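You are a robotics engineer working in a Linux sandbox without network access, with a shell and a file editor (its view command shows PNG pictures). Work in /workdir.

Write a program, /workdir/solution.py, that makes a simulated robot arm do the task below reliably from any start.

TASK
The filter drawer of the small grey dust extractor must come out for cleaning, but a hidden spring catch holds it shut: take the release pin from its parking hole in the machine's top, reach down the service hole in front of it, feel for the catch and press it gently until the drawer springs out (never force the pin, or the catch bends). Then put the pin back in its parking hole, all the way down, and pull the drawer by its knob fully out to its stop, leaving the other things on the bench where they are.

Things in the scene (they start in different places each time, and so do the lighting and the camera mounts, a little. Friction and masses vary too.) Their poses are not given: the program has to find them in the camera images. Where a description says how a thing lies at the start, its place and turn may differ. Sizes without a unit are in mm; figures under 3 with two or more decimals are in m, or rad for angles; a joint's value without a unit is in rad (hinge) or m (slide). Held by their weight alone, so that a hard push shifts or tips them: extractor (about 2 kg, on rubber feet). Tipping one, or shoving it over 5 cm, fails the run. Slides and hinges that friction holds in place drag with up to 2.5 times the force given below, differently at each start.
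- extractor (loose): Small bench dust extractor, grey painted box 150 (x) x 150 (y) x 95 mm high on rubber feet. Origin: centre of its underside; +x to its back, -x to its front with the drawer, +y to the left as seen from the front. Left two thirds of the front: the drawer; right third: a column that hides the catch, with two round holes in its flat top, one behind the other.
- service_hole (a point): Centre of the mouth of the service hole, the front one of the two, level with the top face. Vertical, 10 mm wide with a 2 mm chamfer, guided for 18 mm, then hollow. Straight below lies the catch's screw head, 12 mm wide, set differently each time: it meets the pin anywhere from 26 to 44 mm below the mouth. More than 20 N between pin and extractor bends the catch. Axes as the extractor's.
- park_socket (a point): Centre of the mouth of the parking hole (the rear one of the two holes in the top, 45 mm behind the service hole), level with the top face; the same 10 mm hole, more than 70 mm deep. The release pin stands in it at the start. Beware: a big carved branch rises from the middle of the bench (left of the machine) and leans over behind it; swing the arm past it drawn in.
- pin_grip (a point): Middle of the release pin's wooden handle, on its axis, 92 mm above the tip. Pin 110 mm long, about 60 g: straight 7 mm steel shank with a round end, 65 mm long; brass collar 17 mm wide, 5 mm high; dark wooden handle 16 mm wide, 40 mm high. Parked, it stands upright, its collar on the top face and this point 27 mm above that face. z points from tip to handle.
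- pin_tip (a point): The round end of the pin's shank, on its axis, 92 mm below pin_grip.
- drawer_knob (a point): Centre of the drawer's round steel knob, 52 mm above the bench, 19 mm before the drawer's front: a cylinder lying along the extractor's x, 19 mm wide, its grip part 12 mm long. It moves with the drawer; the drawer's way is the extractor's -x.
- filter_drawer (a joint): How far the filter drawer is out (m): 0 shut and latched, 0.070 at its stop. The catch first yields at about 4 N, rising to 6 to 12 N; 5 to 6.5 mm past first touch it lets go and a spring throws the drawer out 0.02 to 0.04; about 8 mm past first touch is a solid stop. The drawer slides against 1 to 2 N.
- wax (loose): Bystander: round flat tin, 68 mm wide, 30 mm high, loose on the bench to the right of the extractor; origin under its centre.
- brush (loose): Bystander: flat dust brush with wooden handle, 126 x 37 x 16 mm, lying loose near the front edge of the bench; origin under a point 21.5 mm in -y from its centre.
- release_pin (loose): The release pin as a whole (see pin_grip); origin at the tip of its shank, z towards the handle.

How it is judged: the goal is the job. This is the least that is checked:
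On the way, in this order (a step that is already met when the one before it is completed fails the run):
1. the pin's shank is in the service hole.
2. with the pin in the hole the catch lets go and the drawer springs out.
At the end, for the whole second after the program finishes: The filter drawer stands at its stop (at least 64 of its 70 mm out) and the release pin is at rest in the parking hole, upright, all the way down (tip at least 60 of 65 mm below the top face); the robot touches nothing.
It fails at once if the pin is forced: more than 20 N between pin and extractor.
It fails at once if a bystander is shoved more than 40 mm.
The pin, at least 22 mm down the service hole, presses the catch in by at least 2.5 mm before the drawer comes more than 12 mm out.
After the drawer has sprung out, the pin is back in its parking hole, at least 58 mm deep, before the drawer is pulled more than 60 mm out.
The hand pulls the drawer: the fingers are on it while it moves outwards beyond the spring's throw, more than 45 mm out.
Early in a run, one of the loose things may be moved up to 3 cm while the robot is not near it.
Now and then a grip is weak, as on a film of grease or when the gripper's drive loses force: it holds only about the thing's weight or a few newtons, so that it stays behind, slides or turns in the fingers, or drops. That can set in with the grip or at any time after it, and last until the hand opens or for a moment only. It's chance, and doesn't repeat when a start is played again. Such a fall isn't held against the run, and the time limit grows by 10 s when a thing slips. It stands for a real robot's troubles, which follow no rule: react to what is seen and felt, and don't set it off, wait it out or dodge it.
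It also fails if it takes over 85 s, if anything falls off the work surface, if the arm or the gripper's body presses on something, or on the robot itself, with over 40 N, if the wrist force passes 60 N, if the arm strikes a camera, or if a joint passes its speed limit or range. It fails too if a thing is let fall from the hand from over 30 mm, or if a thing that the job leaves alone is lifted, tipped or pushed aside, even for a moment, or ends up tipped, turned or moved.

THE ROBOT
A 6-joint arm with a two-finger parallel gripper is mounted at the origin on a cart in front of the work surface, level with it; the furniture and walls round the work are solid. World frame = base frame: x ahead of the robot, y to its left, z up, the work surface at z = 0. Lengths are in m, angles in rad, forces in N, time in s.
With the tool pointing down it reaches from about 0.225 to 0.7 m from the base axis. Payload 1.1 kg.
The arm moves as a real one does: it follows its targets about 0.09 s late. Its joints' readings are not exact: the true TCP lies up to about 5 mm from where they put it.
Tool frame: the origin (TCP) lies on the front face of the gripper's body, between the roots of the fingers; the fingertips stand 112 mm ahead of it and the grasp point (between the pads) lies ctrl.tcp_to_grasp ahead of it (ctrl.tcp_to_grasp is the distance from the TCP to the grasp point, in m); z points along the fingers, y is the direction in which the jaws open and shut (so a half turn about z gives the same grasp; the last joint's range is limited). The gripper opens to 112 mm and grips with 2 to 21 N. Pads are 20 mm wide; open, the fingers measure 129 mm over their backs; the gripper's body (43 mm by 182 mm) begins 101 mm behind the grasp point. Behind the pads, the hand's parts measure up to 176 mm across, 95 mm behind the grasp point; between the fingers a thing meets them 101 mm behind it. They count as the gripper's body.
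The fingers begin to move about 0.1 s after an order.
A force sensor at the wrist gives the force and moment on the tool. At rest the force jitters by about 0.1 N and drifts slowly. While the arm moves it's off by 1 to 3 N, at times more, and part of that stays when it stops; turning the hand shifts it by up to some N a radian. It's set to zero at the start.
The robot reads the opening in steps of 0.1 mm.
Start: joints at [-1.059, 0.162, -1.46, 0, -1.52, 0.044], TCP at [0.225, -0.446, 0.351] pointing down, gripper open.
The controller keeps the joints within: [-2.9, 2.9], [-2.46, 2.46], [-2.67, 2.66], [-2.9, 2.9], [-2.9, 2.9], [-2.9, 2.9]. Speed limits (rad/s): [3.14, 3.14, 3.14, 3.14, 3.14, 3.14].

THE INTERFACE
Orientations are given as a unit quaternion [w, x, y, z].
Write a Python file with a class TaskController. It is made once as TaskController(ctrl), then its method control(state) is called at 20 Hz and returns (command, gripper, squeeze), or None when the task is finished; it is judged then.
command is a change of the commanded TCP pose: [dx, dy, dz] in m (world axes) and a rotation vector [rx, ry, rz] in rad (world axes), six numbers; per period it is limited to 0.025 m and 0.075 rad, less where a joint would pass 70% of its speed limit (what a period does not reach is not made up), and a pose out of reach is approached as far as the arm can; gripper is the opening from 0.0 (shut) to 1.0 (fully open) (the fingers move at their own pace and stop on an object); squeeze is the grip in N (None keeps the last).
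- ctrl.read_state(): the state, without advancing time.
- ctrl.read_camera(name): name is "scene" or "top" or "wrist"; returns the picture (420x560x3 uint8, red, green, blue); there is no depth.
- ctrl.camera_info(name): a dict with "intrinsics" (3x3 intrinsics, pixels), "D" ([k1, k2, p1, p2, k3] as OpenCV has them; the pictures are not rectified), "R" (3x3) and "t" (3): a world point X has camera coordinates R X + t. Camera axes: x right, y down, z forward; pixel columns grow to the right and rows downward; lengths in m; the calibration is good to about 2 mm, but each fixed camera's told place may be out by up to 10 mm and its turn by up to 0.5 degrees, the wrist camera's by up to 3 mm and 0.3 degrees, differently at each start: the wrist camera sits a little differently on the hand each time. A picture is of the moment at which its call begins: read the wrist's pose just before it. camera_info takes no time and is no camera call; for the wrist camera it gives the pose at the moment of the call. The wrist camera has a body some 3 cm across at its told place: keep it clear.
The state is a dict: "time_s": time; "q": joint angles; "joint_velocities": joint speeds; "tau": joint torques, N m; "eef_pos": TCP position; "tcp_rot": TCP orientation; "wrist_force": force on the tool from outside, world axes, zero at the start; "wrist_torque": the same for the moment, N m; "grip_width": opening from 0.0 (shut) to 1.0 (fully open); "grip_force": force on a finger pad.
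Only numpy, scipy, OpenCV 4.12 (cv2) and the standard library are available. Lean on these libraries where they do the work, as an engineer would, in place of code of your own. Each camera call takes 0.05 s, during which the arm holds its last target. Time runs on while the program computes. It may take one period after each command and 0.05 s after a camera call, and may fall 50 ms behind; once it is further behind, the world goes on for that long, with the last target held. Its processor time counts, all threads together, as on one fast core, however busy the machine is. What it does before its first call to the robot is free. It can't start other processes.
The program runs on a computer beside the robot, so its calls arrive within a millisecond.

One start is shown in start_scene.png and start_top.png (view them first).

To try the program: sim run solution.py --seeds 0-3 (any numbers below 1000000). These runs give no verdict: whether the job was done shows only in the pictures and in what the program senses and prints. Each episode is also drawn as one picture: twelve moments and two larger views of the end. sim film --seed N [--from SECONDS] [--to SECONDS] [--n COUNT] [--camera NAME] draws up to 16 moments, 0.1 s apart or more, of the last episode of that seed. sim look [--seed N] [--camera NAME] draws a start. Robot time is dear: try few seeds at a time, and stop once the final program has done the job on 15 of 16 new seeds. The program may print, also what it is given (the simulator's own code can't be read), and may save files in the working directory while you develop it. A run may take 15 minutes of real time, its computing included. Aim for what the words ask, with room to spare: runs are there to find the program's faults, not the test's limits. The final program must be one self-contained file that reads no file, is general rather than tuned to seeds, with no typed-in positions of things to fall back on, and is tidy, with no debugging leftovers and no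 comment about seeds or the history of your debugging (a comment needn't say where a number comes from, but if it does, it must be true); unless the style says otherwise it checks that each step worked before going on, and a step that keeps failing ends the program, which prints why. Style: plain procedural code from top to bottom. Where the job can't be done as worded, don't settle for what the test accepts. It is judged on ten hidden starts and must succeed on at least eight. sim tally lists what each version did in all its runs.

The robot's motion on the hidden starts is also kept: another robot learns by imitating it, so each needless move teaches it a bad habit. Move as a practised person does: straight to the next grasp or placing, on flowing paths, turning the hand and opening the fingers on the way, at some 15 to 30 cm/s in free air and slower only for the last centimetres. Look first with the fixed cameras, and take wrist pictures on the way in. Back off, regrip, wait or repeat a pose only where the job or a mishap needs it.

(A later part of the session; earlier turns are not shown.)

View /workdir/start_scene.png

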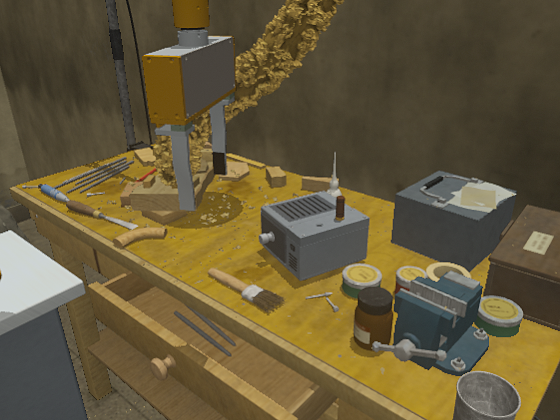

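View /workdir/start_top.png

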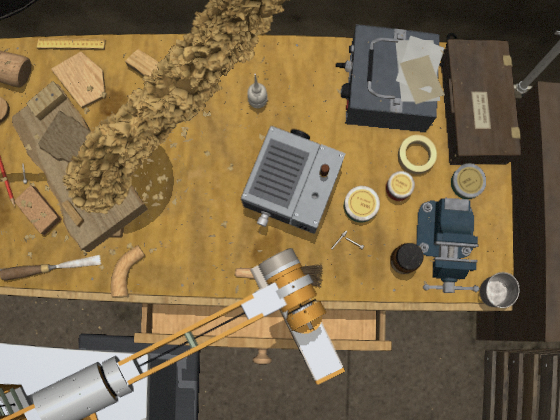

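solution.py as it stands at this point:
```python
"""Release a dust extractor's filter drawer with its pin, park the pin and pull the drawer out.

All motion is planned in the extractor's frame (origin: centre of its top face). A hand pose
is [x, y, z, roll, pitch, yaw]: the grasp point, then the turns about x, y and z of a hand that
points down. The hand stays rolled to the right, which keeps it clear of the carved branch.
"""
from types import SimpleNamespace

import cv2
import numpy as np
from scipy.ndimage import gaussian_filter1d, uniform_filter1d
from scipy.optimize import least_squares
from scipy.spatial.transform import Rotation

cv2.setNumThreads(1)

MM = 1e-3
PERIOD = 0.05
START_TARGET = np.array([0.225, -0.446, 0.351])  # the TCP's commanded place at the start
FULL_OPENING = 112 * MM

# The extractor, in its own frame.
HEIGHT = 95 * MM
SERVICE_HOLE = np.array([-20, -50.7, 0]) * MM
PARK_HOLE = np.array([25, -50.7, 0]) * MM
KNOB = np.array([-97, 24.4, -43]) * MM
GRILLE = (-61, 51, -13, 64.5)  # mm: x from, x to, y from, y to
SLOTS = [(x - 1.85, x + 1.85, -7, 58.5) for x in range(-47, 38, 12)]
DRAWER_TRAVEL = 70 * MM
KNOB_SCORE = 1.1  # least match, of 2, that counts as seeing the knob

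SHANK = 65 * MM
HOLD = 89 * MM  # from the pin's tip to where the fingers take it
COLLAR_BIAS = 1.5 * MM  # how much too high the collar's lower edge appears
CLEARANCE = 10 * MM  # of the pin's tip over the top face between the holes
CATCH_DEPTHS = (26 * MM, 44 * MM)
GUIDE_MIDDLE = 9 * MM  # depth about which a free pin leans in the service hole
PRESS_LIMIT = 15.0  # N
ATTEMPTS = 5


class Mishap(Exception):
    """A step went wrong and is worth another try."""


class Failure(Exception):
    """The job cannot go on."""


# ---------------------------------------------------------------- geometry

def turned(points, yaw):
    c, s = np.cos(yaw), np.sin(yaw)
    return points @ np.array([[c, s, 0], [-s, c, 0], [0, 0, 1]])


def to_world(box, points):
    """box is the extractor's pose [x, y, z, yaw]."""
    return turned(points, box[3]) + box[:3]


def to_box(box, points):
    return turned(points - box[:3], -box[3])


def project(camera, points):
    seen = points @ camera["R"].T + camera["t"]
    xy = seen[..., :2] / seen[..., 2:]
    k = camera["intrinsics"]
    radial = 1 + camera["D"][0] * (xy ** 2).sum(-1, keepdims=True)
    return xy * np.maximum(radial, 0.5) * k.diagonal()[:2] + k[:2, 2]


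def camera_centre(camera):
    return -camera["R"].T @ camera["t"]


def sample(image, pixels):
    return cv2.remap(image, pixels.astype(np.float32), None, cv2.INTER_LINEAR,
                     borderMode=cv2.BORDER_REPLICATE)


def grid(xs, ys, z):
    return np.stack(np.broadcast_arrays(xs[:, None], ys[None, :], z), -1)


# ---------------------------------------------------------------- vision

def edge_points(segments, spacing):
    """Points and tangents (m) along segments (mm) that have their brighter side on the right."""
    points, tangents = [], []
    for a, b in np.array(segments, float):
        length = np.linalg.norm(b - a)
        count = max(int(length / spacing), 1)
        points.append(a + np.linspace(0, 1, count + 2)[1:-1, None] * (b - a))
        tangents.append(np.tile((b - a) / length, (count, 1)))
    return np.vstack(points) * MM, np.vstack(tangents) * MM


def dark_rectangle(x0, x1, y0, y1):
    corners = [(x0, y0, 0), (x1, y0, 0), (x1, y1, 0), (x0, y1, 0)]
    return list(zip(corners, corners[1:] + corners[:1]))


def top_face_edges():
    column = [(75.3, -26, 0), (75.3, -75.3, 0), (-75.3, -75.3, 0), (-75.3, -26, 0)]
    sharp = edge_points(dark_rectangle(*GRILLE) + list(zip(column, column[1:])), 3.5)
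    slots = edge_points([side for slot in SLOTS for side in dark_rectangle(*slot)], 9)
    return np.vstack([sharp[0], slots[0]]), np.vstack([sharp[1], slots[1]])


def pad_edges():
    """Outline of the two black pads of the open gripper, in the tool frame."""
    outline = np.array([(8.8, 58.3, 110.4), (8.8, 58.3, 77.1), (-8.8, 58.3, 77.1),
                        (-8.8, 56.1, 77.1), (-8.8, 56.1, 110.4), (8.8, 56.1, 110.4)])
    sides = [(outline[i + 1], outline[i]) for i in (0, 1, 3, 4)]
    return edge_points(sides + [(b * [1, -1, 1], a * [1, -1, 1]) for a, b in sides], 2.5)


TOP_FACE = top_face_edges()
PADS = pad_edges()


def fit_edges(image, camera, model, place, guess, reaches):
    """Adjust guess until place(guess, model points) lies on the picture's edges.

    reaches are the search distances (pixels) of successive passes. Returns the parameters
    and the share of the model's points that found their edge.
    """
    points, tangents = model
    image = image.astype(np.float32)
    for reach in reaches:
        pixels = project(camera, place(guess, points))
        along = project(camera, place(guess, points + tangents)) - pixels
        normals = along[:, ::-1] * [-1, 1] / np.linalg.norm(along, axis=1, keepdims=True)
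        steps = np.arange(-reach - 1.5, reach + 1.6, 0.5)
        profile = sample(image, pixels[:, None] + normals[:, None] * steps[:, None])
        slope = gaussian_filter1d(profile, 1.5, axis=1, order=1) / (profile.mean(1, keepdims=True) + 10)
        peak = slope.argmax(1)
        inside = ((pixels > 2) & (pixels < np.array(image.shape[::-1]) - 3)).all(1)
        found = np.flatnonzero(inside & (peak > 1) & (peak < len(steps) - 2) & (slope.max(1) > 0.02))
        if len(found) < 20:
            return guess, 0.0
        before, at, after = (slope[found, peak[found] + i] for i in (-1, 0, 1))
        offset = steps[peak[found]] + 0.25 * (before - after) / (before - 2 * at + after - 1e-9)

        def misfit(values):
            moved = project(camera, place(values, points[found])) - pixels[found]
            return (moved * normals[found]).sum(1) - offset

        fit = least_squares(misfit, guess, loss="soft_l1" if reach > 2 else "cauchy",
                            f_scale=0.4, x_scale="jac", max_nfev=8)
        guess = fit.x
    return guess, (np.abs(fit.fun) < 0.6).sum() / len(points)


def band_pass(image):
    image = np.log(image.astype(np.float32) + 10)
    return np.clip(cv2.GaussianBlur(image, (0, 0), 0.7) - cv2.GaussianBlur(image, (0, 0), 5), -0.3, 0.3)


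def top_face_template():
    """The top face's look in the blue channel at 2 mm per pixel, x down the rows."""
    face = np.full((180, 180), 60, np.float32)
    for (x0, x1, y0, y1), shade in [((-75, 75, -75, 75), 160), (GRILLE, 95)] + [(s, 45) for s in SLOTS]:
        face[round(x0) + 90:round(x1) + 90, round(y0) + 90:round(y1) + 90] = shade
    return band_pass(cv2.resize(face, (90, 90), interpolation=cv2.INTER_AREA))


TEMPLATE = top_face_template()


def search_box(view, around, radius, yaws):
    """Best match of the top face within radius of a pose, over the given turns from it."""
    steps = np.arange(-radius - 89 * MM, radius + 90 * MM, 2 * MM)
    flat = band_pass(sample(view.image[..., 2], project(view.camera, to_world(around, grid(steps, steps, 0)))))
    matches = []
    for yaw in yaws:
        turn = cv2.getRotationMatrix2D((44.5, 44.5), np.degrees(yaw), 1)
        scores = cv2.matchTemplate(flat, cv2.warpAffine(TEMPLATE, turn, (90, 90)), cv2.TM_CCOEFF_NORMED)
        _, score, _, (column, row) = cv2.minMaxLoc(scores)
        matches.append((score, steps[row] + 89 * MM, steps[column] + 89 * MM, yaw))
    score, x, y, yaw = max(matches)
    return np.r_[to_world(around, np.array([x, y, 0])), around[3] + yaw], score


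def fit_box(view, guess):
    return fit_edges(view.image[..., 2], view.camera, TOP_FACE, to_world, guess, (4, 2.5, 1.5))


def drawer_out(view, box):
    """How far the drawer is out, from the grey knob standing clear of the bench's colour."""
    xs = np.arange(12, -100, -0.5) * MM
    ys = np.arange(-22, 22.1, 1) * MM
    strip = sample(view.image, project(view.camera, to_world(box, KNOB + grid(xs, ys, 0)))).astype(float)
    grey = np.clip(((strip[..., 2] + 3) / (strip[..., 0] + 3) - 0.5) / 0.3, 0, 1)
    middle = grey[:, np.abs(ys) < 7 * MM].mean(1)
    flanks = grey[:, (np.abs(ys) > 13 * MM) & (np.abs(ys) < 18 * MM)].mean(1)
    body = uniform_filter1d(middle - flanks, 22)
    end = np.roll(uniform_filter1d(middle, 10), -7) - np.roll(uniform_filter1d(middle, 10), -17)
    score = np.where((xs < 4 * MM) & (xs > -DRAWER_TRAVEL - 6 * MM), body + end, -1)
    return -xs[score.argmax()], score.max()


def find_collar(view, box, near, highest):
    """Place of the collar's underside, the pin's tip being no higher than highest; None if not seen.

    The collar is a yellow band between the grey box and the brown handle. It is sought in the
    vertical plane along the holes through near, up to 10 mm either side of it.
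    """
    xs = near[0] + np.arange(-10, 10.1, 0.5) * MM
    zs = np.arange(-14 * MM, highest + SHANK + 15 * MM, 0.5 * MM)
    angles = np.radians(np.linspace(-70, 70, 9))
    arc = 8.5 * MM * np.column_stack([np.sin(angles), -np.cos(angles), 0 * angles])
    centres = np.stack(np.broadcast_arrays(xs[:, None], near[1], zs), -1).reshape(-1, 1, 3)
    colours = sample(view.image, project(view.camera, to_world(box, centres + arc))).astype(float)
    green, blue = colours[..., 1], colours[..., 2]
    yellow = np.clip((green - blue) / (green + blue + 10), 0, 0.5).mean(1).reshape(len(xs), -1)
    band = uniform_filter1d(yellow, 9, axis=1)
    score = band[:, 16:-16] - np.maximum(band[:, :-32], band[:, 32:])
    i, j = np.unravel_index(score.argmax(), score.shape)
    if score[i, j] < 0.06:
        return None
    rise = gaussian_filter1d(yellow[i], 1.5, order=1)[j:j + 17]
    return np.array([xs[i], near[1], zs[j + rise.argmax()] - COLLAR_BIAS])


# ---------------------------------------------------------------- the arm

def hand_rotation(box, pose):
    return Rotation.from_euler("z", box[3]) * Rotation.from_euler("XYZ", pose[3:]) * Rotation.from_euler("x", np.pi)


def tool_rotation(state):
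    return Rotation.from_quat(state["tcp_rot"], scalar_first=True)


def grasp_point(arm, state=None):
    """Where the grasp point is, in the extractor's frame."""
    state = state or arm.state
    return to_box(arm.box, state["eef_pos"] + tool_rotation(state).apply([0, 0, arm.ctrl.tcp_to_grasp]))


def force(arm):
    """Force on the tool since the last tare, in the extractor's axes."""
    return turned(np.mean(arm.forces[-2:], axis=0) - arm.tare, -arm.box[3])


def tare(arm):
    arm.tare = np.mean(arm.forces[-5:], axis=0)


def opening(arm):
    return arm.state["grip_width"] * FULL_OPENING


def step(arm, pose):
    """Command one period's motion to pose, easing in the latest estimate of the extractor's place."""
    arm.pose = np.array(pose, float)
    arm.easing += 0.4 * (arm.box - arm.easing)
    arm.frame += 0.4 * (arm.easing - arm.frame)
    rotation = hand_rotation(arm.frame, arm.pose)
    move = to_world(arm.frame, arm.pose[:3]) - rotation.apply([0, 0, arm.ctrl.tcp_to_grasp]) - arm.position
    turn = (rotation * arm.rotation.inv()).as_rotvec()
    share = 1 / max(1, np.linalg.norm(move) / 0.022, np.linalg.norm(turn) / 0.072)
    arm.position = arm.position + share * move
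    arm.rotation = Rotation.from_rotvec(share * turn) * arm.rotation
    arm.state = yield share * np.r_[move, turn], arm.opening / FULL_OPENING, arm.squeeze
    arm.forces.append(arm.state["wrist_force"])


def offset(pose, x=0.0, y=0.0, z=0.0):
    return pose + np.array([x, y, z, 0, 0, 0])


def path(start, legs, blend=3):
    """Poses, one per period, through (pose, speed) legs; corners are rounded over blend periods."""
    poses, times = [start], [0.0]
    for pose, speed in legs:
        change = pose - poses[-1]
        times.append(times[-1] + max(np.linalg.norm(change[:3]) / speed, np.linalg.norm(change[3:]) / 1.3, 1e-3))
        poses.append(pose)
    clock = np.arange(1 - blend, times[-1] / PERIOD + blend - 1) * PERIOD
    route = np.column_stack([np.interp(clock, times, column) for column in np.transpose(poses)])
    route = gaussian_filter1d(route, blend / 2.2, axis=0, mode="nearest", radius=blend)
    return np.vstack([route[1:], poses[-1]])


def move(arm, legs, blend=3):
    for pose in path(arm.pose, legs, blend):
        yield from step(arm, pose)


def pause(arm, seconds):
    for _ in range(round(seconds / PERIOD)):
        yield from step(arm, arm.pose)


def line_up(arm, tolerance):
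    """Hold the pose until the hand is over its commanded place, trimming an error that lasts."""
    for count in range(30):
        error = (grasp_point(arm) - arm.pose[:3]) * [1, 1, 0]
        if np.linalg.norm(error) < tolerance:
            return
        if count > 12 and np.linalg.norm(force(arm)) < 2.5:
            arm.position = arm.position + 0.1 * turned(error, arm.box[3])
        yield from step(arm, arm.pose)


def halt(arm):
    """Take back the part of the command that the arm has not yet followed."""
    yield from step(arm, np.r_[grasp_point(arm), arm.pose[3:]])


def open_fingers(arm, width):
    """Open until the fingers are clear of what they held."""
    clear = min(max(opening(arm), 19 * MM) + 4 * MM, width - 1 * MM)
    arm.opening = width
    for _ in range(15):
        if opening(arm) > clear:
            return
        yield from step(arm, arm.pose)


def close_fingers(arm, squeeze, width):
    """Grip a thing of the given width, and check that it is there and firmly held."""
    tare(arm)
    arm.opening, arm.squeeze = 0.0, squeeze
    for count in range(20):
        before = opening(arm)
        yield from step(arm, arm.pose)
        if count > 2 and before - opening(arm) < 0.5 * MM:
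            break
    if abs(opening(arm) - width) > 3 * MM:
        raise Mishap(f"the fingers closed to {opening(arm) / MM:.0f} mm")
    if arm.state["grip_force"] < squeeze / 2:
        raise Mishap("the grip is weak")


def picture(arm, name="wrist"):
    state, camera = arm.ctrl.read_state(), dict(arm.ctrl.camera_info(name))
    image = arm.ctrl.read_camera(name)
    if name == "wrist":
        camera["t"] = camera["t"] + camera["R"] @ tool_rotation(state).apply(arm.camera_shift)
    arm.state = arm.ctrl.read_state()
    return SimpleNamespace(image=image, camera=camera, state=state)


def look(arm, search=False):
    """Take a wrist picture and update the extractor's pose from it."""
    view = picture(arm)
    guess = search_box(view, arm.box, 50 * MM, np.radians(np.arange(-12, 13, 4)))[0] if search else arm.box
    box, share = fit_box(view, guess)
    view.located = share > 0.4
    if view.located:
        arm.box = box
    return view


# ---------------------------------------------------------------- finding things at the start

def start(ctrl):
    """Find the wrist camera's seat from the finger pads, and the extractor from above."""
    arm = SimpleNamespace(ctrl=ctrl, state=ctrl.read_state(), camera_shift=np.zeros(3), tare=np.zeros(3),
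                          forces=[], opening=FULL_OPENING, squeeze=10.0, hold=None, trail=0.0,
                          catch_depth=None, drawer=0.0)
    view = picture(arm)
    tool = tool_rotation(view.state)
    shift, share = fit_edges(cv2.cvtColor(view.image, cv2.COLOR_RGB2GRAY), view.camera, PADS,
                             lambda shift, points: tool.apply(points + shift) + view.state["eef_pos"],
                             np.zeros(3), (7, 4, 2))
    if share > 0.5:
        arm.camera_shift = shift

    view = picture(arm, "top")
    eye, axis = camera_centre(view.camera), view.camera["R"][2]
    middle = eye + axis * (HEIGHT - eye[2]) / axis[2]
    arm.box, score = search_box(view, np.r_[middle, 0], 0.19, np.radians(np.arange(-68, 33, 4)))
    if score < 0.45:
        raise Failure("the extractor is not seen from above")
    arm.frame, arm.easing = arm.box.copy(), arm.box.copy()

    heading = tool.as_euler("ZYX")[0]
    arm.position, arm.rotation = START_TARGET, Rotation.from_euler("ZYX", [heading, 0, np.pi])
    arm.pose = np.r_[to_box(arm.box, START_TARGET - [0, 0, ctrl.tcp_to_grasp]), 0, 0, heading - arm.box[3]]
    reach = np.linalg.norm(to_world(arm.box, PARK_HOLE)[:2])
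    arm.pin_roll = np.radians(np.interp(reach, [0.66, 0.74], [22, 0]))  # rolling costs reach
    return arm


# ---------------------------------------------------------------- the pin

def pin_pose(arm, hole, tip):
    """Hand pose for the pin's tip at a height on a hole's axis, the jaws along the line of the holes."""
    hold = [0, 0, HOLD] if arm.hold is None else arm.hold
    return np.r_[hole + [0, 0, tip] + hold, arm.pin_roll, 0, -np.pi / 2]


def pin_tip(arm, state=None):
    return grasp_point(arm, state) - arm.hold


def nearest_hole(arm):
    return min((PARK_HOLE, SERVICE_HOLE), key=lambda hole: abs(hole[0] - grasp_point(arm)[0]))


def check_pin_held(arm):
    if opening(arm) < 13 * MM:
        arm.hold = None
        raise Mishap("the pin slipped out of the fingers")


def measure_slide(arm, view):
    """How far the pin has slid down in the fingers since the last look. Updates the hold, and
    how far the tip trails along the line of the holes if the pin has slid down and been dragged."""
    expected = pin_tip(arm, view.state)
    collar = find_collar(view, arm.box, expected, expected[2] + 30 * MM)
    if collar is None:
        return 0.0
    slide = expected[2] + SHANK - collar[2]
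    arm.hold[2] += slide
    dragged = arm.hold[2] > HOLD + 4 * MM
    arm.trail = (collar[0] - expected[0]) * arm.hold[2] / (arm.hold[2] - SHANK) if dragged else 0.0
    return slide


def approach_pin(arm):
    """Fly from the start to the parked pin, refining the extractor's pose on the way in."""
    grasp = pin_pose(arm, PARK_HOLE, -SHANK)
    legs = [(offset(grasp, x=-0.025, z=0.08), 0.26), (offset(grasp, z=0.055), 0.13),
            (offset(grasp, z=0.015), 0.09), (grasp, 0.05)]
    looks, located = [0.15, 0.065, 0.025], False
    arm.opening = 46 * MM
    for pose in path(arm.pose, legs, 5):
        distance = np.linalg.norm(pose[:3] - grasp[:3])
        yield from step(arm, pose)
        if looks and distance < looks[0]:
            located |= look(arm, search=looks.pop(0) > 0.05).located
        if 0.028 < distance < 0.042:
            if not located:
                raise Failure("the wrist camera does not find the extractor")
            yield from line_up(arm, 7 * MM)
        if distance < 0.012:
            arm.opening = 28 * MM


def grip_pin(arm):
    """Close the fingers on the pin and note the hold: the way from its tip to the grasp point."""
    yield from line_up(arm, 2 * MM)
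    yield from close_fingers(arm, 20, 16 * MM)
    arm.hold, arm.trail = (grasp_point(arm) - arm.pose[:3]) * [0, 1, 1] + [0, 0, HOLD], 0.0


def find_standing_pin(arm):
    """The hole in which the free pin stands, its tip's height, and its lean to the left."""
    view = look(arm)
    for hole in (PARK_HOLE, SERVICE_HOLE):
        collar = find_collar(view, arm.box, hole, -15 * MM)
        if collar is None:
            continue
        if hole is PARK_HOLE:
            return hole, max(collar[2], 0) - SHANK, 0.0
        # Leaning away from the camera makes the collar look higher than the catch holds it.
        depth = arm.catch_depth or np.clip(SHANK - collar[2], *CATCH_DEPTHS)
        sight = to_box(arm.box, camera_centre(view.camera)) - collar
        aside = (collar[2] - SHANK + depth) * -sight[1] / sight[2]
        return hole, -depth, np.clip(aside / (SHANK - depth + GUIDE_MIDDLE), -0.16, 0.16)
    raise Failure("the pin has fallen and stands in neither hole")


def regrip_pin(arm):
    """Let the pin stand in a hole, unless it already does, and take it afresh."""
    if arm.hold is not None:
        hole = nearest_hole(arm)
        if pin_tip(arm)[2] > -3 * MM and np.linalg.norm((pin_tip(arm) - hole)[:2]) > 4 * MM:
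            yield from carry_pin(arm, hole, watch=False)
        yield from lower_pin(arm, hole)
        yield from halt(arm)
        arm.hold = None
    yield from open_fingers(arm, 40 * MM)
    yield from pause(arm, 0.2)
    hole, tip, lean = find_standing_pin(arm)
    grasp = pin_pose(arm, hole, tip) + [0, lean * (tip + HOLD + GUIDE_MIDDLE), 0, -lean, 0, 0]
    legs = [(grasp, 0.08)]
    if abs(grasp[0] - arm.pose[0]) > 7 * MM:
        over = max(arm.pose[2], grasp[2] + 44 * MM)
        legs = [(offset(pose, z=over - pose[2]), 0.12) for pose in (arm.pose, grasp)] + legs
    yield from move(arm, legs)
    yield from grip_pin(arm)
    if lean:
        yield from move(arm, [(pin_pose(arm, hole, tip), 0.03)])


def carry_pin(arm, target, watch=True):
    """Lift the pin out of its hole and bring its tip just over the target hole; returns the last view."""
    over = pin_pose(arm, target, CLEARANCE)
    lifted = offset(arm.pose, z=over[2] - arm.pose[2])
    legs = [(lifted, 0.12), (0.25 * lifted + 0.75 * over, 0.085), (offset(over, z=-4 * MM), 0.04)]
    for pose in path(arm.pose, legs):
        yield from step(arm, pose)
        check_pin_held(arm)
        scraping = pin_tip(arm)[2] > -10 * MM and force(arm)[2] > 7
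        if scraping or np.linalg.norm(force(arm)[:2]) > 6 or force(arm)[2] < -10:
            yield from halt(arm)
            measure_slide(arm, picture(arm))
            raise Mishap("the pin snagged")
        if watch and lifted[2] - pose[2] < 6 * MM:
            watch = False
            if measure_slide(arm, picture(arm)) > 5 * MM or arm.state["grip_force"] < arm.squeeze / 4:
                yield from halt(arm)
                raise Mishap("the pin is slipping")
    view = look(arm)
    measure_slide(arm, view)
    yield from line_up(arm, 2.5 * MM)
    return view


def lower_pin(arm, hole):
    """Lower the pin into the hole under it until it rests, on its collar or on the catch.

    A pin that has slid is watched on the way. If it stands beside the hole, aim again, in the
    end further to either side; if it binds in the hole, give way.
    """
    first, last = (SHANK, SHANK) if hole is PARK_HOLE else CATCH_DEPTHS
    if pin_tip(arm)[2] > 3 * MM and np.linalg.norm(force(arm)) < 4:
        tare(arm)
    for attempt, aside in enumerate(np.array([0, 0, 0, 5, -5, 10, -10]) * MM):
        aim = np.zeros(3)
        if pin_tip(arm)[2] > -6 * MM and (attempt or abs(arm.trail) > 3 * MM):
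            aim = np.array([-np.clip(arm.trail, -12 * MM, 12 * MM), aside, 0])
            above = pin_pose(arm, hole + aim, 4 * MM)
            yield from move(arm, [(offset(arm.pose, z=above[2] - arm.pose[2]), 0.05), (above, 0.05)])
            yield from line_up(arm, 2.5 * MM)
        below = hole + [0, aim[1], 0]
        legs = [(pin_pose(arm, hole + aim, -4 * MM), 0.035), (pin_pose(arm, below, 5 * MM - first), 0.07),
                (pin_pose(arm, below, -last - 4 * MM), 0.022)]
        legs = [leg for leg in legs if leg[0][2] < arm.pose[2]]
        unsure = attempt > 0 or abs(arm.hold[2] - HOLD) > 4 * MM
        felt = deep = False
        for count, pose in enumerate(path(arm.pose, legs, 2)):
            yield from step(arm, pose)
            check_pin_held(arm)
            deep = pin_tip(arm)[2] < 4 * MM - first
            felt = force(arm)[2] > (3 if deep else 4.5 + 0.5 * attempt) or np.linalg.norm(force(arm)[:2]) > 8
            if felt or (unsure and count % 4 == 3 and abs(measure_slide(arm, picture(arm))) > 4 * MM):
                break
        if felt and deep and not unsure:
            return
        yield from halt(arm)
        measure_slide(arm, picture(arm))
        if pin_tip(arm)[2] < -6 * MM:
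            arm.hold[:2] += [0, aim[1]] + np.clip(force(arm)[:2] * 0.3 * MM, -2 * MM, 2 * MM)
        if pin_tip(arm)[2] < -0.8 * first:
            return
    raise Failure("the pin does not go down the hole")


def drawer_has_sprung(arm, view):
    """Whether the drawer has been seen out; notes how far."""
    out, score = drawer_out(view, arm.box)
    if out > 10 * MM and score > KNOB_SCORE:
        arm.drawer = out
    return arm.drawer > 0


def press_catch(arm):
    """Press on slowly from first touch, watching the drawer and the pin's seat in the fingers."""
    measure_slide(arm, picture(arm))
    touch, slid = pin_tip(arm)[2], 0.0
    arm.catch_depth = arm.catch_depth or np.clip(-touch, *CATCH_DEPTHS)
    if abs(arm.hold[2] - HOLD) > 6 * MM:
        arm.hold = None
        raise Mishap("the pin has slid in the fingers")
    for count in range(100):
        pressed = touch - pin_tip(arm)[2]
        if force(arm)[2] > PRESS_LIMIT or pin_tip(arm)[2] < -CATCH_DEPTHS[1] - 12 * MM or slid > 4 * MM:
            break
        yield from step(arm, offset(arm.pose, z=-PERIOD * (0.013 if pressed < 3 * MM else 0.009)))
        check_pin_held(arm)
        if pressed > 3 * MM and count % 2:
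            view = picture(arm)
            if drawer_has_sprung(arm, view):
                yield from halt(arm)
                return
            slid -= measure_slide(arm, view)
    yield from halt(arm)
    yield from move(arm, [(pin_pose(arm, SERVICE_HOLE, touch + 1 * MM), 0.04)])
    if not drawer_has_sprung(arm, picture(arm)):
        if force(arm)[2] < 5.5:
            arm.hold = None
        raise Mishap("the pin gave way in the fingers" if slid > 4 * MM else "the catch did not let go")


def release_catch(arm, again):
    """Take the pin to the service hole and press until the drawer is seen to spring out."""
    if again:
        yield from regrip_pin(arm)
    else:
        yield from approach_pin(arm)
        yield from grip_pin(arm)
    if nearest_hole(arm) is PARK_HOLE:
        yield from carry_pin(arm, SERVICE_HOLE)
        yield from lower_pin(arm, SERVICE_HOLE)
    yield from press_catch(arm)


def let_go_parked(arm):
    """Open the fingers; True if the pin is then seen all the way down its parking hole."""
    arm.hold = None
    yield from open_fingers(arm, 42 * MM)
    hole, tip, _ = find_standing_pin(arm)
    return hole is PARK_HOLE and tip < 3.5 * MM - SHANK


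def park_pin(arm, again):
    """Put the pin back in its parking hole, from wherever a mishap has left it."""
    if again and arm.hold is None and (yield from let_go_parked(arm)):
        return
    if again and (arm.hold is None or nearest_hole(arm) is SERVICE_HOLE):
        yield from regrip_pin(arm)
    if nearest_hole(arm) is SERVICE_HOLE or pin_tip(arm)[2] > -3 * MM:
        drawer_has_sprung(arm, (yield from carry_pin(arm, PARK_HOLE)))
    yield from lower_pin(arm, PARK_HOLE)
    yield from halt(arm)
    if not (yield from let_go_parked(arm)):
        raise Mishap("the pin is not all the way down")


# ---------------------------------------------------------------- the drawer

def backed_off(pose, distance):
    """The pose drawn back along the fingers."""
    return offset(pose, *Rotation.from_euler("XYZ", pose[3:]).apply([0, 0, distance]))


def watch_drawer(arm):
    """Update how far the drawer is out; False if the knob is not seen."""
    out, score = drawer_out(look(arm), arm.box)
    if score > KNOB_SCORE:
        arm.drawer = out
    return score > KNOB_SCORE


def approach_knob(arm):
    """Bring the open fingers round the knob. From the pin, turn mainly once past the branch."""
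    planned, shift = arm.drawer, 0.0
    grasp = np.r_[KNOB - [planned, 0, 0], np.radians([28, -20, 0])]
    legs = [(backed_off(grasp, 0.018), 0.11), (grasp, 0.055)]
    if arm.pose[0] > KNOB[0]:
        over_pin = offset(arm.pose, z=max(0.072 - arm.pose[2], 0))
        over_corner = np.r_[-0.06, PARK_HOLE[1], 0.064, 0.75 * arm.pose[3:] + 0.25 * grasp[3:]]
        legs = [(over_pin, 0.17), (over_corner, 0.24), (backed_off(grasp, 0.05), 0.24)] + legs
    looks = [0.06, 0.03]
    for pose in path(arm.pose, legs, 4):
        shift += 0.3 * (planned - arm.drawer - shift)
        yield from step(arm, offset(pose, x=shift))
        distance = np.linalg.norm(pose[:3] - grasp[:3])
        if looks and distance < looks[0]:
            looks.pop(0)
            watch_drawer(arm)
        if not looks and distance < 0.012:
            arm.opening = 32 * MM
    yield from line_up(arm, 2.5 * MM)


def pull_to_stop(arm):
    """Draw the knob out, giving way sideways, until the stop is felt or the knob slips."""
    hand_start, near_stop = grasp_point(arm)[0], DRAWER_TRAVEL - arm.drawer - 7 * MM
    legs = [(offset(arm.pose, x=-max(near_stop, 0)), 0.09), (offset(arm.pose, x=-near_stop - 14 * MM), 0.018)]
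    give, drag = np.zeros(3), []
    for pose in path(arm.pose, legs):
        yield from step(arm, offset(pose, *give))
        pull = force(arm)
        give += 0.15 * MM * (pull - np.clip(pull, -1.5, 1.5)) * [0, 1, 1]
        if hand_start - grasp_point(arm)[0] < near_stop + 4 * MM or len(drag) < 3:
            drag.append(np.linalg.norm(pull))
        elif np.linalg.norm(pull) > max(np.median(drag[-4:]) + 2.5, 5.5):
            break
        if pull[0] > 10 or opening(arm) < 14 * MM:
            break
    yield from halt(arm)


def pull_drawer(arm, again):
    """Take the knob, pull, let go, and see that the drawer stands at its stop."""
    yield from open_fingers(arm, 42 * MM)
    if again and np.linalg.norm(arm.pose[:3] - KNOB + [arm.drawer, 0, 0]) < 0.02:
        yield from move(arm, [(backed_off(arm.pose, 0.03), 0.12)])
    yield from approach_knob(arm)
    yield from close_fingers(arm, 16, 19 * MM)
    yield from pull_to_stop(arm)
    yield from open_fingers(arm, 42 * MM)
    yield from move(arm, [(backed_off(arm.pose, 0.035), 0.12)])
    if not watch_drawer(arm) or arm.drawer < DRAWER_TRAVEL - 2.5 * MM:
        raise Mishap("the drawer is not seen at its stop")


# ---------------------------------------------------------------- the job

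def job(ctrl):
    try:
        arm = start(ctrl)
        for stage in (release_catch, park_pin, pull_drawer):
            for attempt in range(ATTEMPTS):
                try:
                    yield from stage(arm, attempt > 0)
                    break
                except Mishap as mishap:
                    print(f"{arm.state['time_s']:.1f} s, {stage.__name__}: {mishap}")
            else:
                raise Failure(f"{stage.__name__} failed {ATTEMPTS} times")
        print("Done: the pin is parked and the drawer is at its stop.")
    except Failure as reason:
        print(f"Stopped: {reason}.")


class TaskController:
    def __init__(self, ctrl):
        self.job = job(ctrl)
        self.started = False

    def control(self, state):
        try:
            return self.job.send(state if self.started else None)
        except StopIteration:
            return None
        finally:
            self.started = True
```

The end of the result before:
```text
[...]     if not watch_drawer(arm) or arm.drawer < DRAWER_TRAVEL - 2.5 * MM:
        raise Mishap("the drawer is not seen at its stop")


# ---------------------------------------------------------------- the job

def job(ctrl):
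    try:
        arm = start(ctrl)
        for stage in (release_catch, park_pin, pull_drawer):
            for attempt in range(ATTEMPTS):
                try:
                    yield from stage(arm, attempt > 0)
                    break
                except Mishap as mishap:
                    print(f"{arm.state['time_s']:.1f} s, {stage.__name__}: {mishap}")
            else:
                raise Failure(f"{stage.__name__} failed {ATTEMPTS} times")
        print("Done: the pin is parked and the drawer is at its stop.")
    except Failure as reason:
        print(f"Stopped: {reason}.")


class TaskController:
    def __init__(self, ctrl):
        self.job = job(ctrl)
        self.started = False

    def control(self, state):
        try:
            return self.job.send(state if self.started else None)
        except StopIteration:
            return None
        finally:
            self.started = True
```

```bash
cd /workdir; python3 - <<'E'
s=open('work.py').read()
def rep(a,b):
    global s
    assert s.count(a)==1,a
    s=s.replace(a,b)
rep("        offset = steps[peak","        edges = steps[peak");rep(".sum(1) - offset",".sum(1) - edges")
rep("    move = to_world(arm.frame","    shift = to_world(arm.frame");rep("np.linalg.norm(move)","np.linalg.norm(shift)");rep("share * move","share * shift");rep("np.r_[move, turn]","np.r_[shift, turn]")
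rep("def path(start, legs","def path(origin, legs");rep("[start], [0.0]","[origin], [0.0]")
rep("""    arm = SimpleNamespace(ctrl=ctrl, state=ctrl.read_state(), camera_shift=np.zeros(3), tare=np.zeros(3),
                          forces=[], opening=FULL_OPENING, squeeze=10.0, hold=None, trail=0.0,
                          catch_depth=None, drawer=0.0)
""","""    arm = SimpleNamespace(
        ctrl=ctrl, state=ctrl.read_state(), opening=FULL_OPENING, squeeze=10.0, forces=[], tare=np.zeros(3),
        camera_shift=np.zeros(3),  # error of the wrist camera's told place, tool axes
        hold=None,  # from the pin's tip to the grasp point; None when the pin is not held
        trail=0.0,  # how far a dragged pin's tip is off the grasp point along x
        catch_depth=None,  # where the pin first touched the catch
        drawer=0.0)  # how far out the drawer was last seen
""")
rep('"""Close the fingers on the pin and note the hold: the way from its tip to the grasp point."""','"""Close the fingers on the pin and note where they hold it."""')
open('work.py','w').write(s)
E
python3 mkdev.py; sim run solution.py --seeds 100-107
```

```text
seed 100: ran (16.22 s, 0.12 s of it while the program computed)
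  peaks (forces smoothed over 0.04 s; joint_speed as a share of its limit): {'wrist_N': 7.48, 'joint_speed': 0.52}
  printed:
    Done: the pin is parked and the drawer is at its stop.
seed 101: ran (16.06 s, 0.06 s of it while the program computed)
  peaks (forces smoothed over 0.04 s; joint_speed as a share of its limit): {'wrist_N': 8.18, 'joint_speed': 0.51}
  printed:
    Done: the pin is parked and the drawer is at its stop.
seed 102: ran (16.02 s, 0.07 s of it while the program computed)
  peaks (forces smoothed over 0.04 s; joint_speed as a share of its limit): {'wrist_N': 8.88, 'joint_speed': 0.51}
  printed:
    Done: the pin is parked and the drawer is at its stop.
seed 103: ran (16.12 s, 0.07 s of it while the program computed)
  peaks (forces smoothed over 0.04 s; joint_speed as a share of its limit): {'wrist_N': 6.97, 'joint_speed': 0.51}
  printed:
    Done: the pin is parked and the drawer is at its stop.
seed 104: ran (16.15 s, 0.05 s of it while the program computed)
  peaks (forces smoothed over 0.04 s; joint_speed as a share of its limit): {'wrist_N': 7.59, 'joint_speed': 0.52}
  printed:
    Done: the pin is parked and the drawer is at its stop.
seed 105: ran (16.68 s, 0.13 s of it while the program computed)
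  peaks (forces smoothed over 0.04 s; joint_speed as a share of its limit): {'wrist_N': 8.48, 'joint_speed': 0.51}
  printed:
    Done: the pin is parked and the drawer is at its stop.
seed 106: ran (16.36 s, 0.06 s of it while the program computed)
  peaks (forces smoothed over 0.04 s; joint_speed as a share of its limit): {'wrist_N': 6.88, 'joint_speed': 0.51}
  printed:
    Done: the pin is parked and the drawer is at its stop.
seed 107: ran (16.6 s)
  peaks (forces smoothed over 0.04 s; joint_speed as a share of its limit): {'wrist_N': 7.54, 'joint_speed': 0.51}
  printed:
    Done: the pin is parked and the drawer is at its stop.
seed 100 drawn, picture: /workdir/pics/film_33_100.png
seed 101 drawn, picture: /workdir/pics/film_33_101.png
seed 102 drawn, picture: /workdir/pics/film_33_102.png
seed 103 drawn, picture: /workdir/pics/film_33_103.png
seed 104 drawn, picture: /workdir/pics/film_33_104.png
seed 105 drawn, picture: /workdir/pics/film_33_105.png
seed 106 drawn, picture: /workdir/pics/film_33_106.png
seed 107 drawn, picture: /workdir/pics/film_33_107.png
8 run
```

```bash
cd /workdir; sim run solution.py --seeds 108-115 | grep -v drawn
cat > ends.py <<'E'
import cv2,glob,numpy as np,sys
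o=[]
for s in map(int,sys.argv[1:]):
    im=cv2.imread(max(glob.glob(f'pics/film_*_{s}.png'),key=lambda f:int(f.split('_')[1])))
    o.append(cv2.putText(np.hstack([im[675:975,170:500][::1],im[775:1075,740:1040]]),str(s),(5,25),0,.8,(0,0,255),2))
o=[cv2.resize(x,None,fx=.75,fy=.75,interpolation=cv2.INTER_AREA) for x in o]
cv2.imwrite('a.png',np.vstack([np.hstack(o[i:i+4]) for i in range(0,len(o),4)]))
E
python3 ends.py $(seq 100 115)
```

View /workdir/a.png

```text
seed 108: ran (16.32 s, 0.07 s of it while the program computed)
  peaks (forces smoothed over 0.04 s; joint_speed as a share of its limit): {'wrist_N': 6.99, 'joint_speed': 0.52}
  printed:
    Done: the pin is parked and the drawer is at its stop.
seed 109: ran (16.5 s)
  peaks (forces smoothed over 0.04 s; joint_speed as a share of its limit): {'wrist_N': 8.19, 'joint_speed': 0.51}
  printed:
    Done: the pin is parked and the drawer is at its stop.
seed 110: ran (20.6 s)
  peaks (forces smoothed over 0.04 s; joint_speed as a share of its limit): {'wrist_N': 8.67, 'joint_speed': 0.51}
  printed:
    3.7 s, release_catch: the pin is slipping
    Done: the pin is parked and the drawer is at its stop.
seed 111: ran (16.4 s)
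  peaks (forces smoothed over 0.04 s; joint_speed as a share of its limit): {'wrist_N': 8.19, 'joint_speed': 0.51}
  printed:
    Done: the pin is parked and the drawer is at its stop.
seed 112: ran (16.35 s)
  peaks (forces smoothed over 0.04 s; joint_speed as a share of its limit): {'wrist_N': 7.35, 'joint_speed': 0.51}
  printed:
    Done: the pin is parked and the drawer is at its stop.
seed 113: ran (19.05 s)
  peaks (forces smoothed over 0.04 s; joint_speed as a share of its limit): {'wrist_N': 8.73, 'joint_speed': 0.51}
  printed:
    3.5 s, release_catch: the pin slipped out of the fingers
    Done: the pin is parked and the drawer is at its stop.
seed 114: ran (16.0 s, 0.05 s of it while the program computed)
  peaks (forces smoothed over 0.04 s; joint_speed as a share of its limit): {'wrist_N': 7.2, 'joint_speed': 0.51}
  printed:
    Done: the pin is parked and the drawer is at its stop.
seed 115: ran (16.6 s)
  peaks (forces smoothed over 0.04 s; joint_speed as a share of its limit): {'wrist_N': 7.18, 'joint_speed': 0.51}
  printed:
    Done: the pin is parked and the drawer is at its stop.
8 run
```

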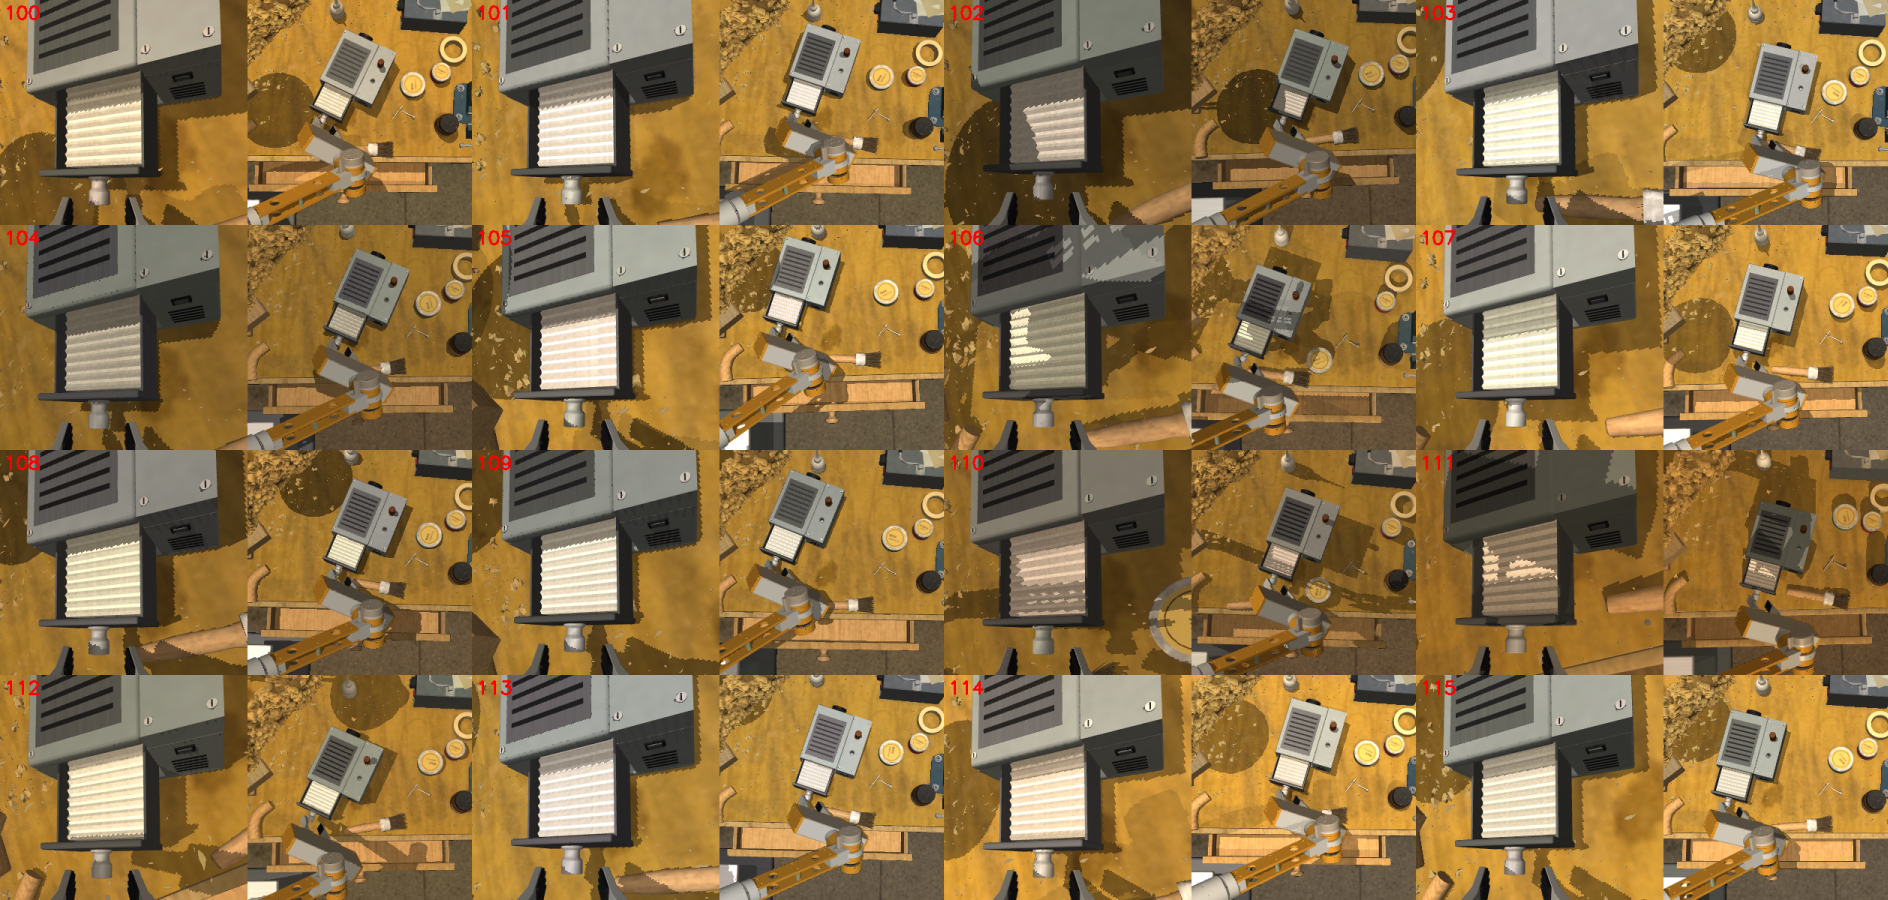

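```bash
cd /workdir; sim film --seed 110 --from 2.8 --to 5.8 --n 12 --camera wrist; sim film --seed 113 --from 2.8 --to 5 --n 12 --camera wrist; sim tally solution.py; grep -nE "DBG|seed|open\(|pickle" solution.py; python3 -c "
import cv2,glob,numpy as np
a,b=[cv2.imread(glob.glob(f'pics/part_*_{s}.png')[0]) for s in (110,113)];cv2.imwrite('a.png',np.vstack([a,b]))"
```

View /workdir/a.png

```text
picture: /workdir/pics/part_2_110.png
picture: /workdir/pics/part_3_113.png
versions 1-2: 10 runs
version 3, dev.py: 1 runs, on seeds 5; peak wrist force 8 N, highest fall 0 mm, largest shift of a thing to be left alone 0 mm
version 4, dev.py: 2 runs, on seeds 1,5; peak wrist force 9 N, highest fall 0 mm, largest shift of a thing to be left alone 0 mm
version 5, dev.py: 4 runs, on seeds 0-2,7; peak wrist force 8 N, highest fall 0 mm, largest shift of a thing to be left alone 0 mm
version 6, injB.py: 1 runs, on seeds 6; peak wrist force 7 N, highest fall 46 mm, largest shift of a thing to be left alone 0 mm
version 7, injA.py: 1 runs, on seeds 4; peak wrist force 23 N, highest fall 0 mm, largest shift of a thing to be left alone 0 mm
version 8, injB.py: 1 runs, on seeds 6; peak wrist force 8 N, highest fall 124 mm, largest shift of a thing to be left alone 0 mm
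version 9, injA.py: 1 runs, on seeds 4; peak wrist force 9 N, highest fall 10 mm, largest shift of a thing to be left alone 0 mm
version 10, injB.py: 1 runs, on seeds 6; peak wrist force 8 N, highest fall 101 mm, largest shift of a thing to be left alone 4 mm
version 11, injA.py: 1 runs, on seeds 4; peak wrist force 8 N, highest fall 16 mm, largest shift of a thing to be left alone 0 mm
version 12, injA.py: 1 runs, on seeds 0; peak wrist force 7 N, highest fall 47 mm, largest shift of a thing to be left alone 0 mm
version 13, injB.py: 1 runs, on seeds 6; peak wrist force 8 N, highest fall 0 mm, largest shift of a thing to be left alone 0 mm
version 14, solution.py as it stands: 16 runs, on seeds 100-115; peak wrist force 9 N, highest fall 0 mm, largest shift of a thing to be left alone 0 mm
```

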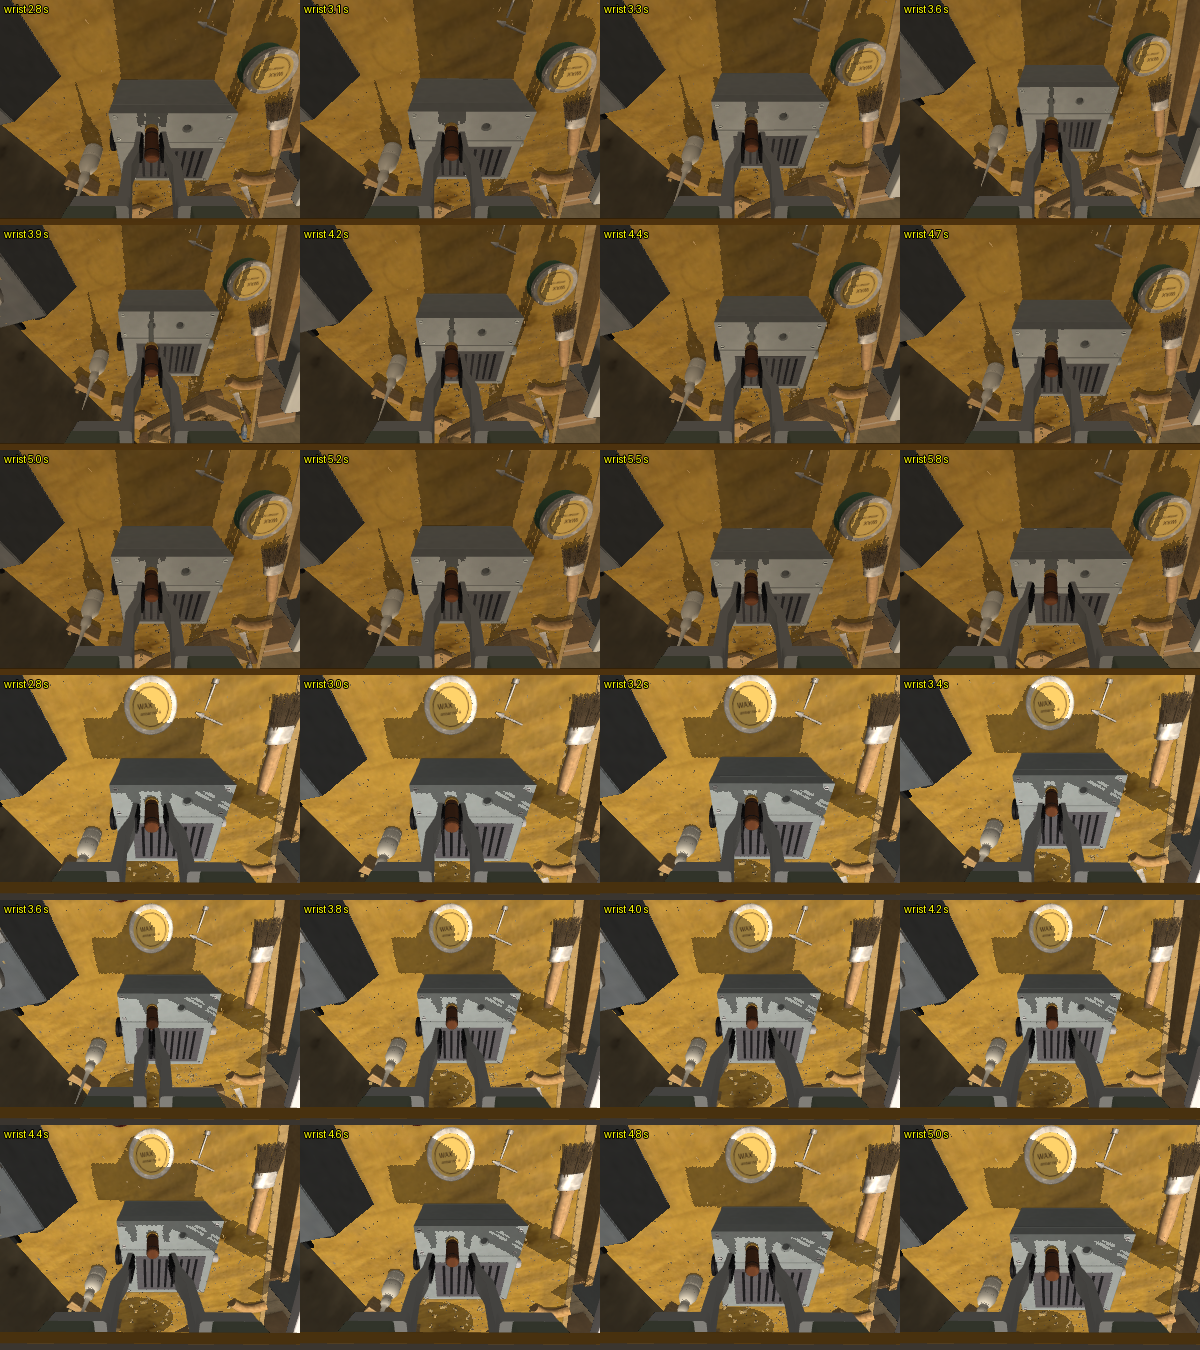

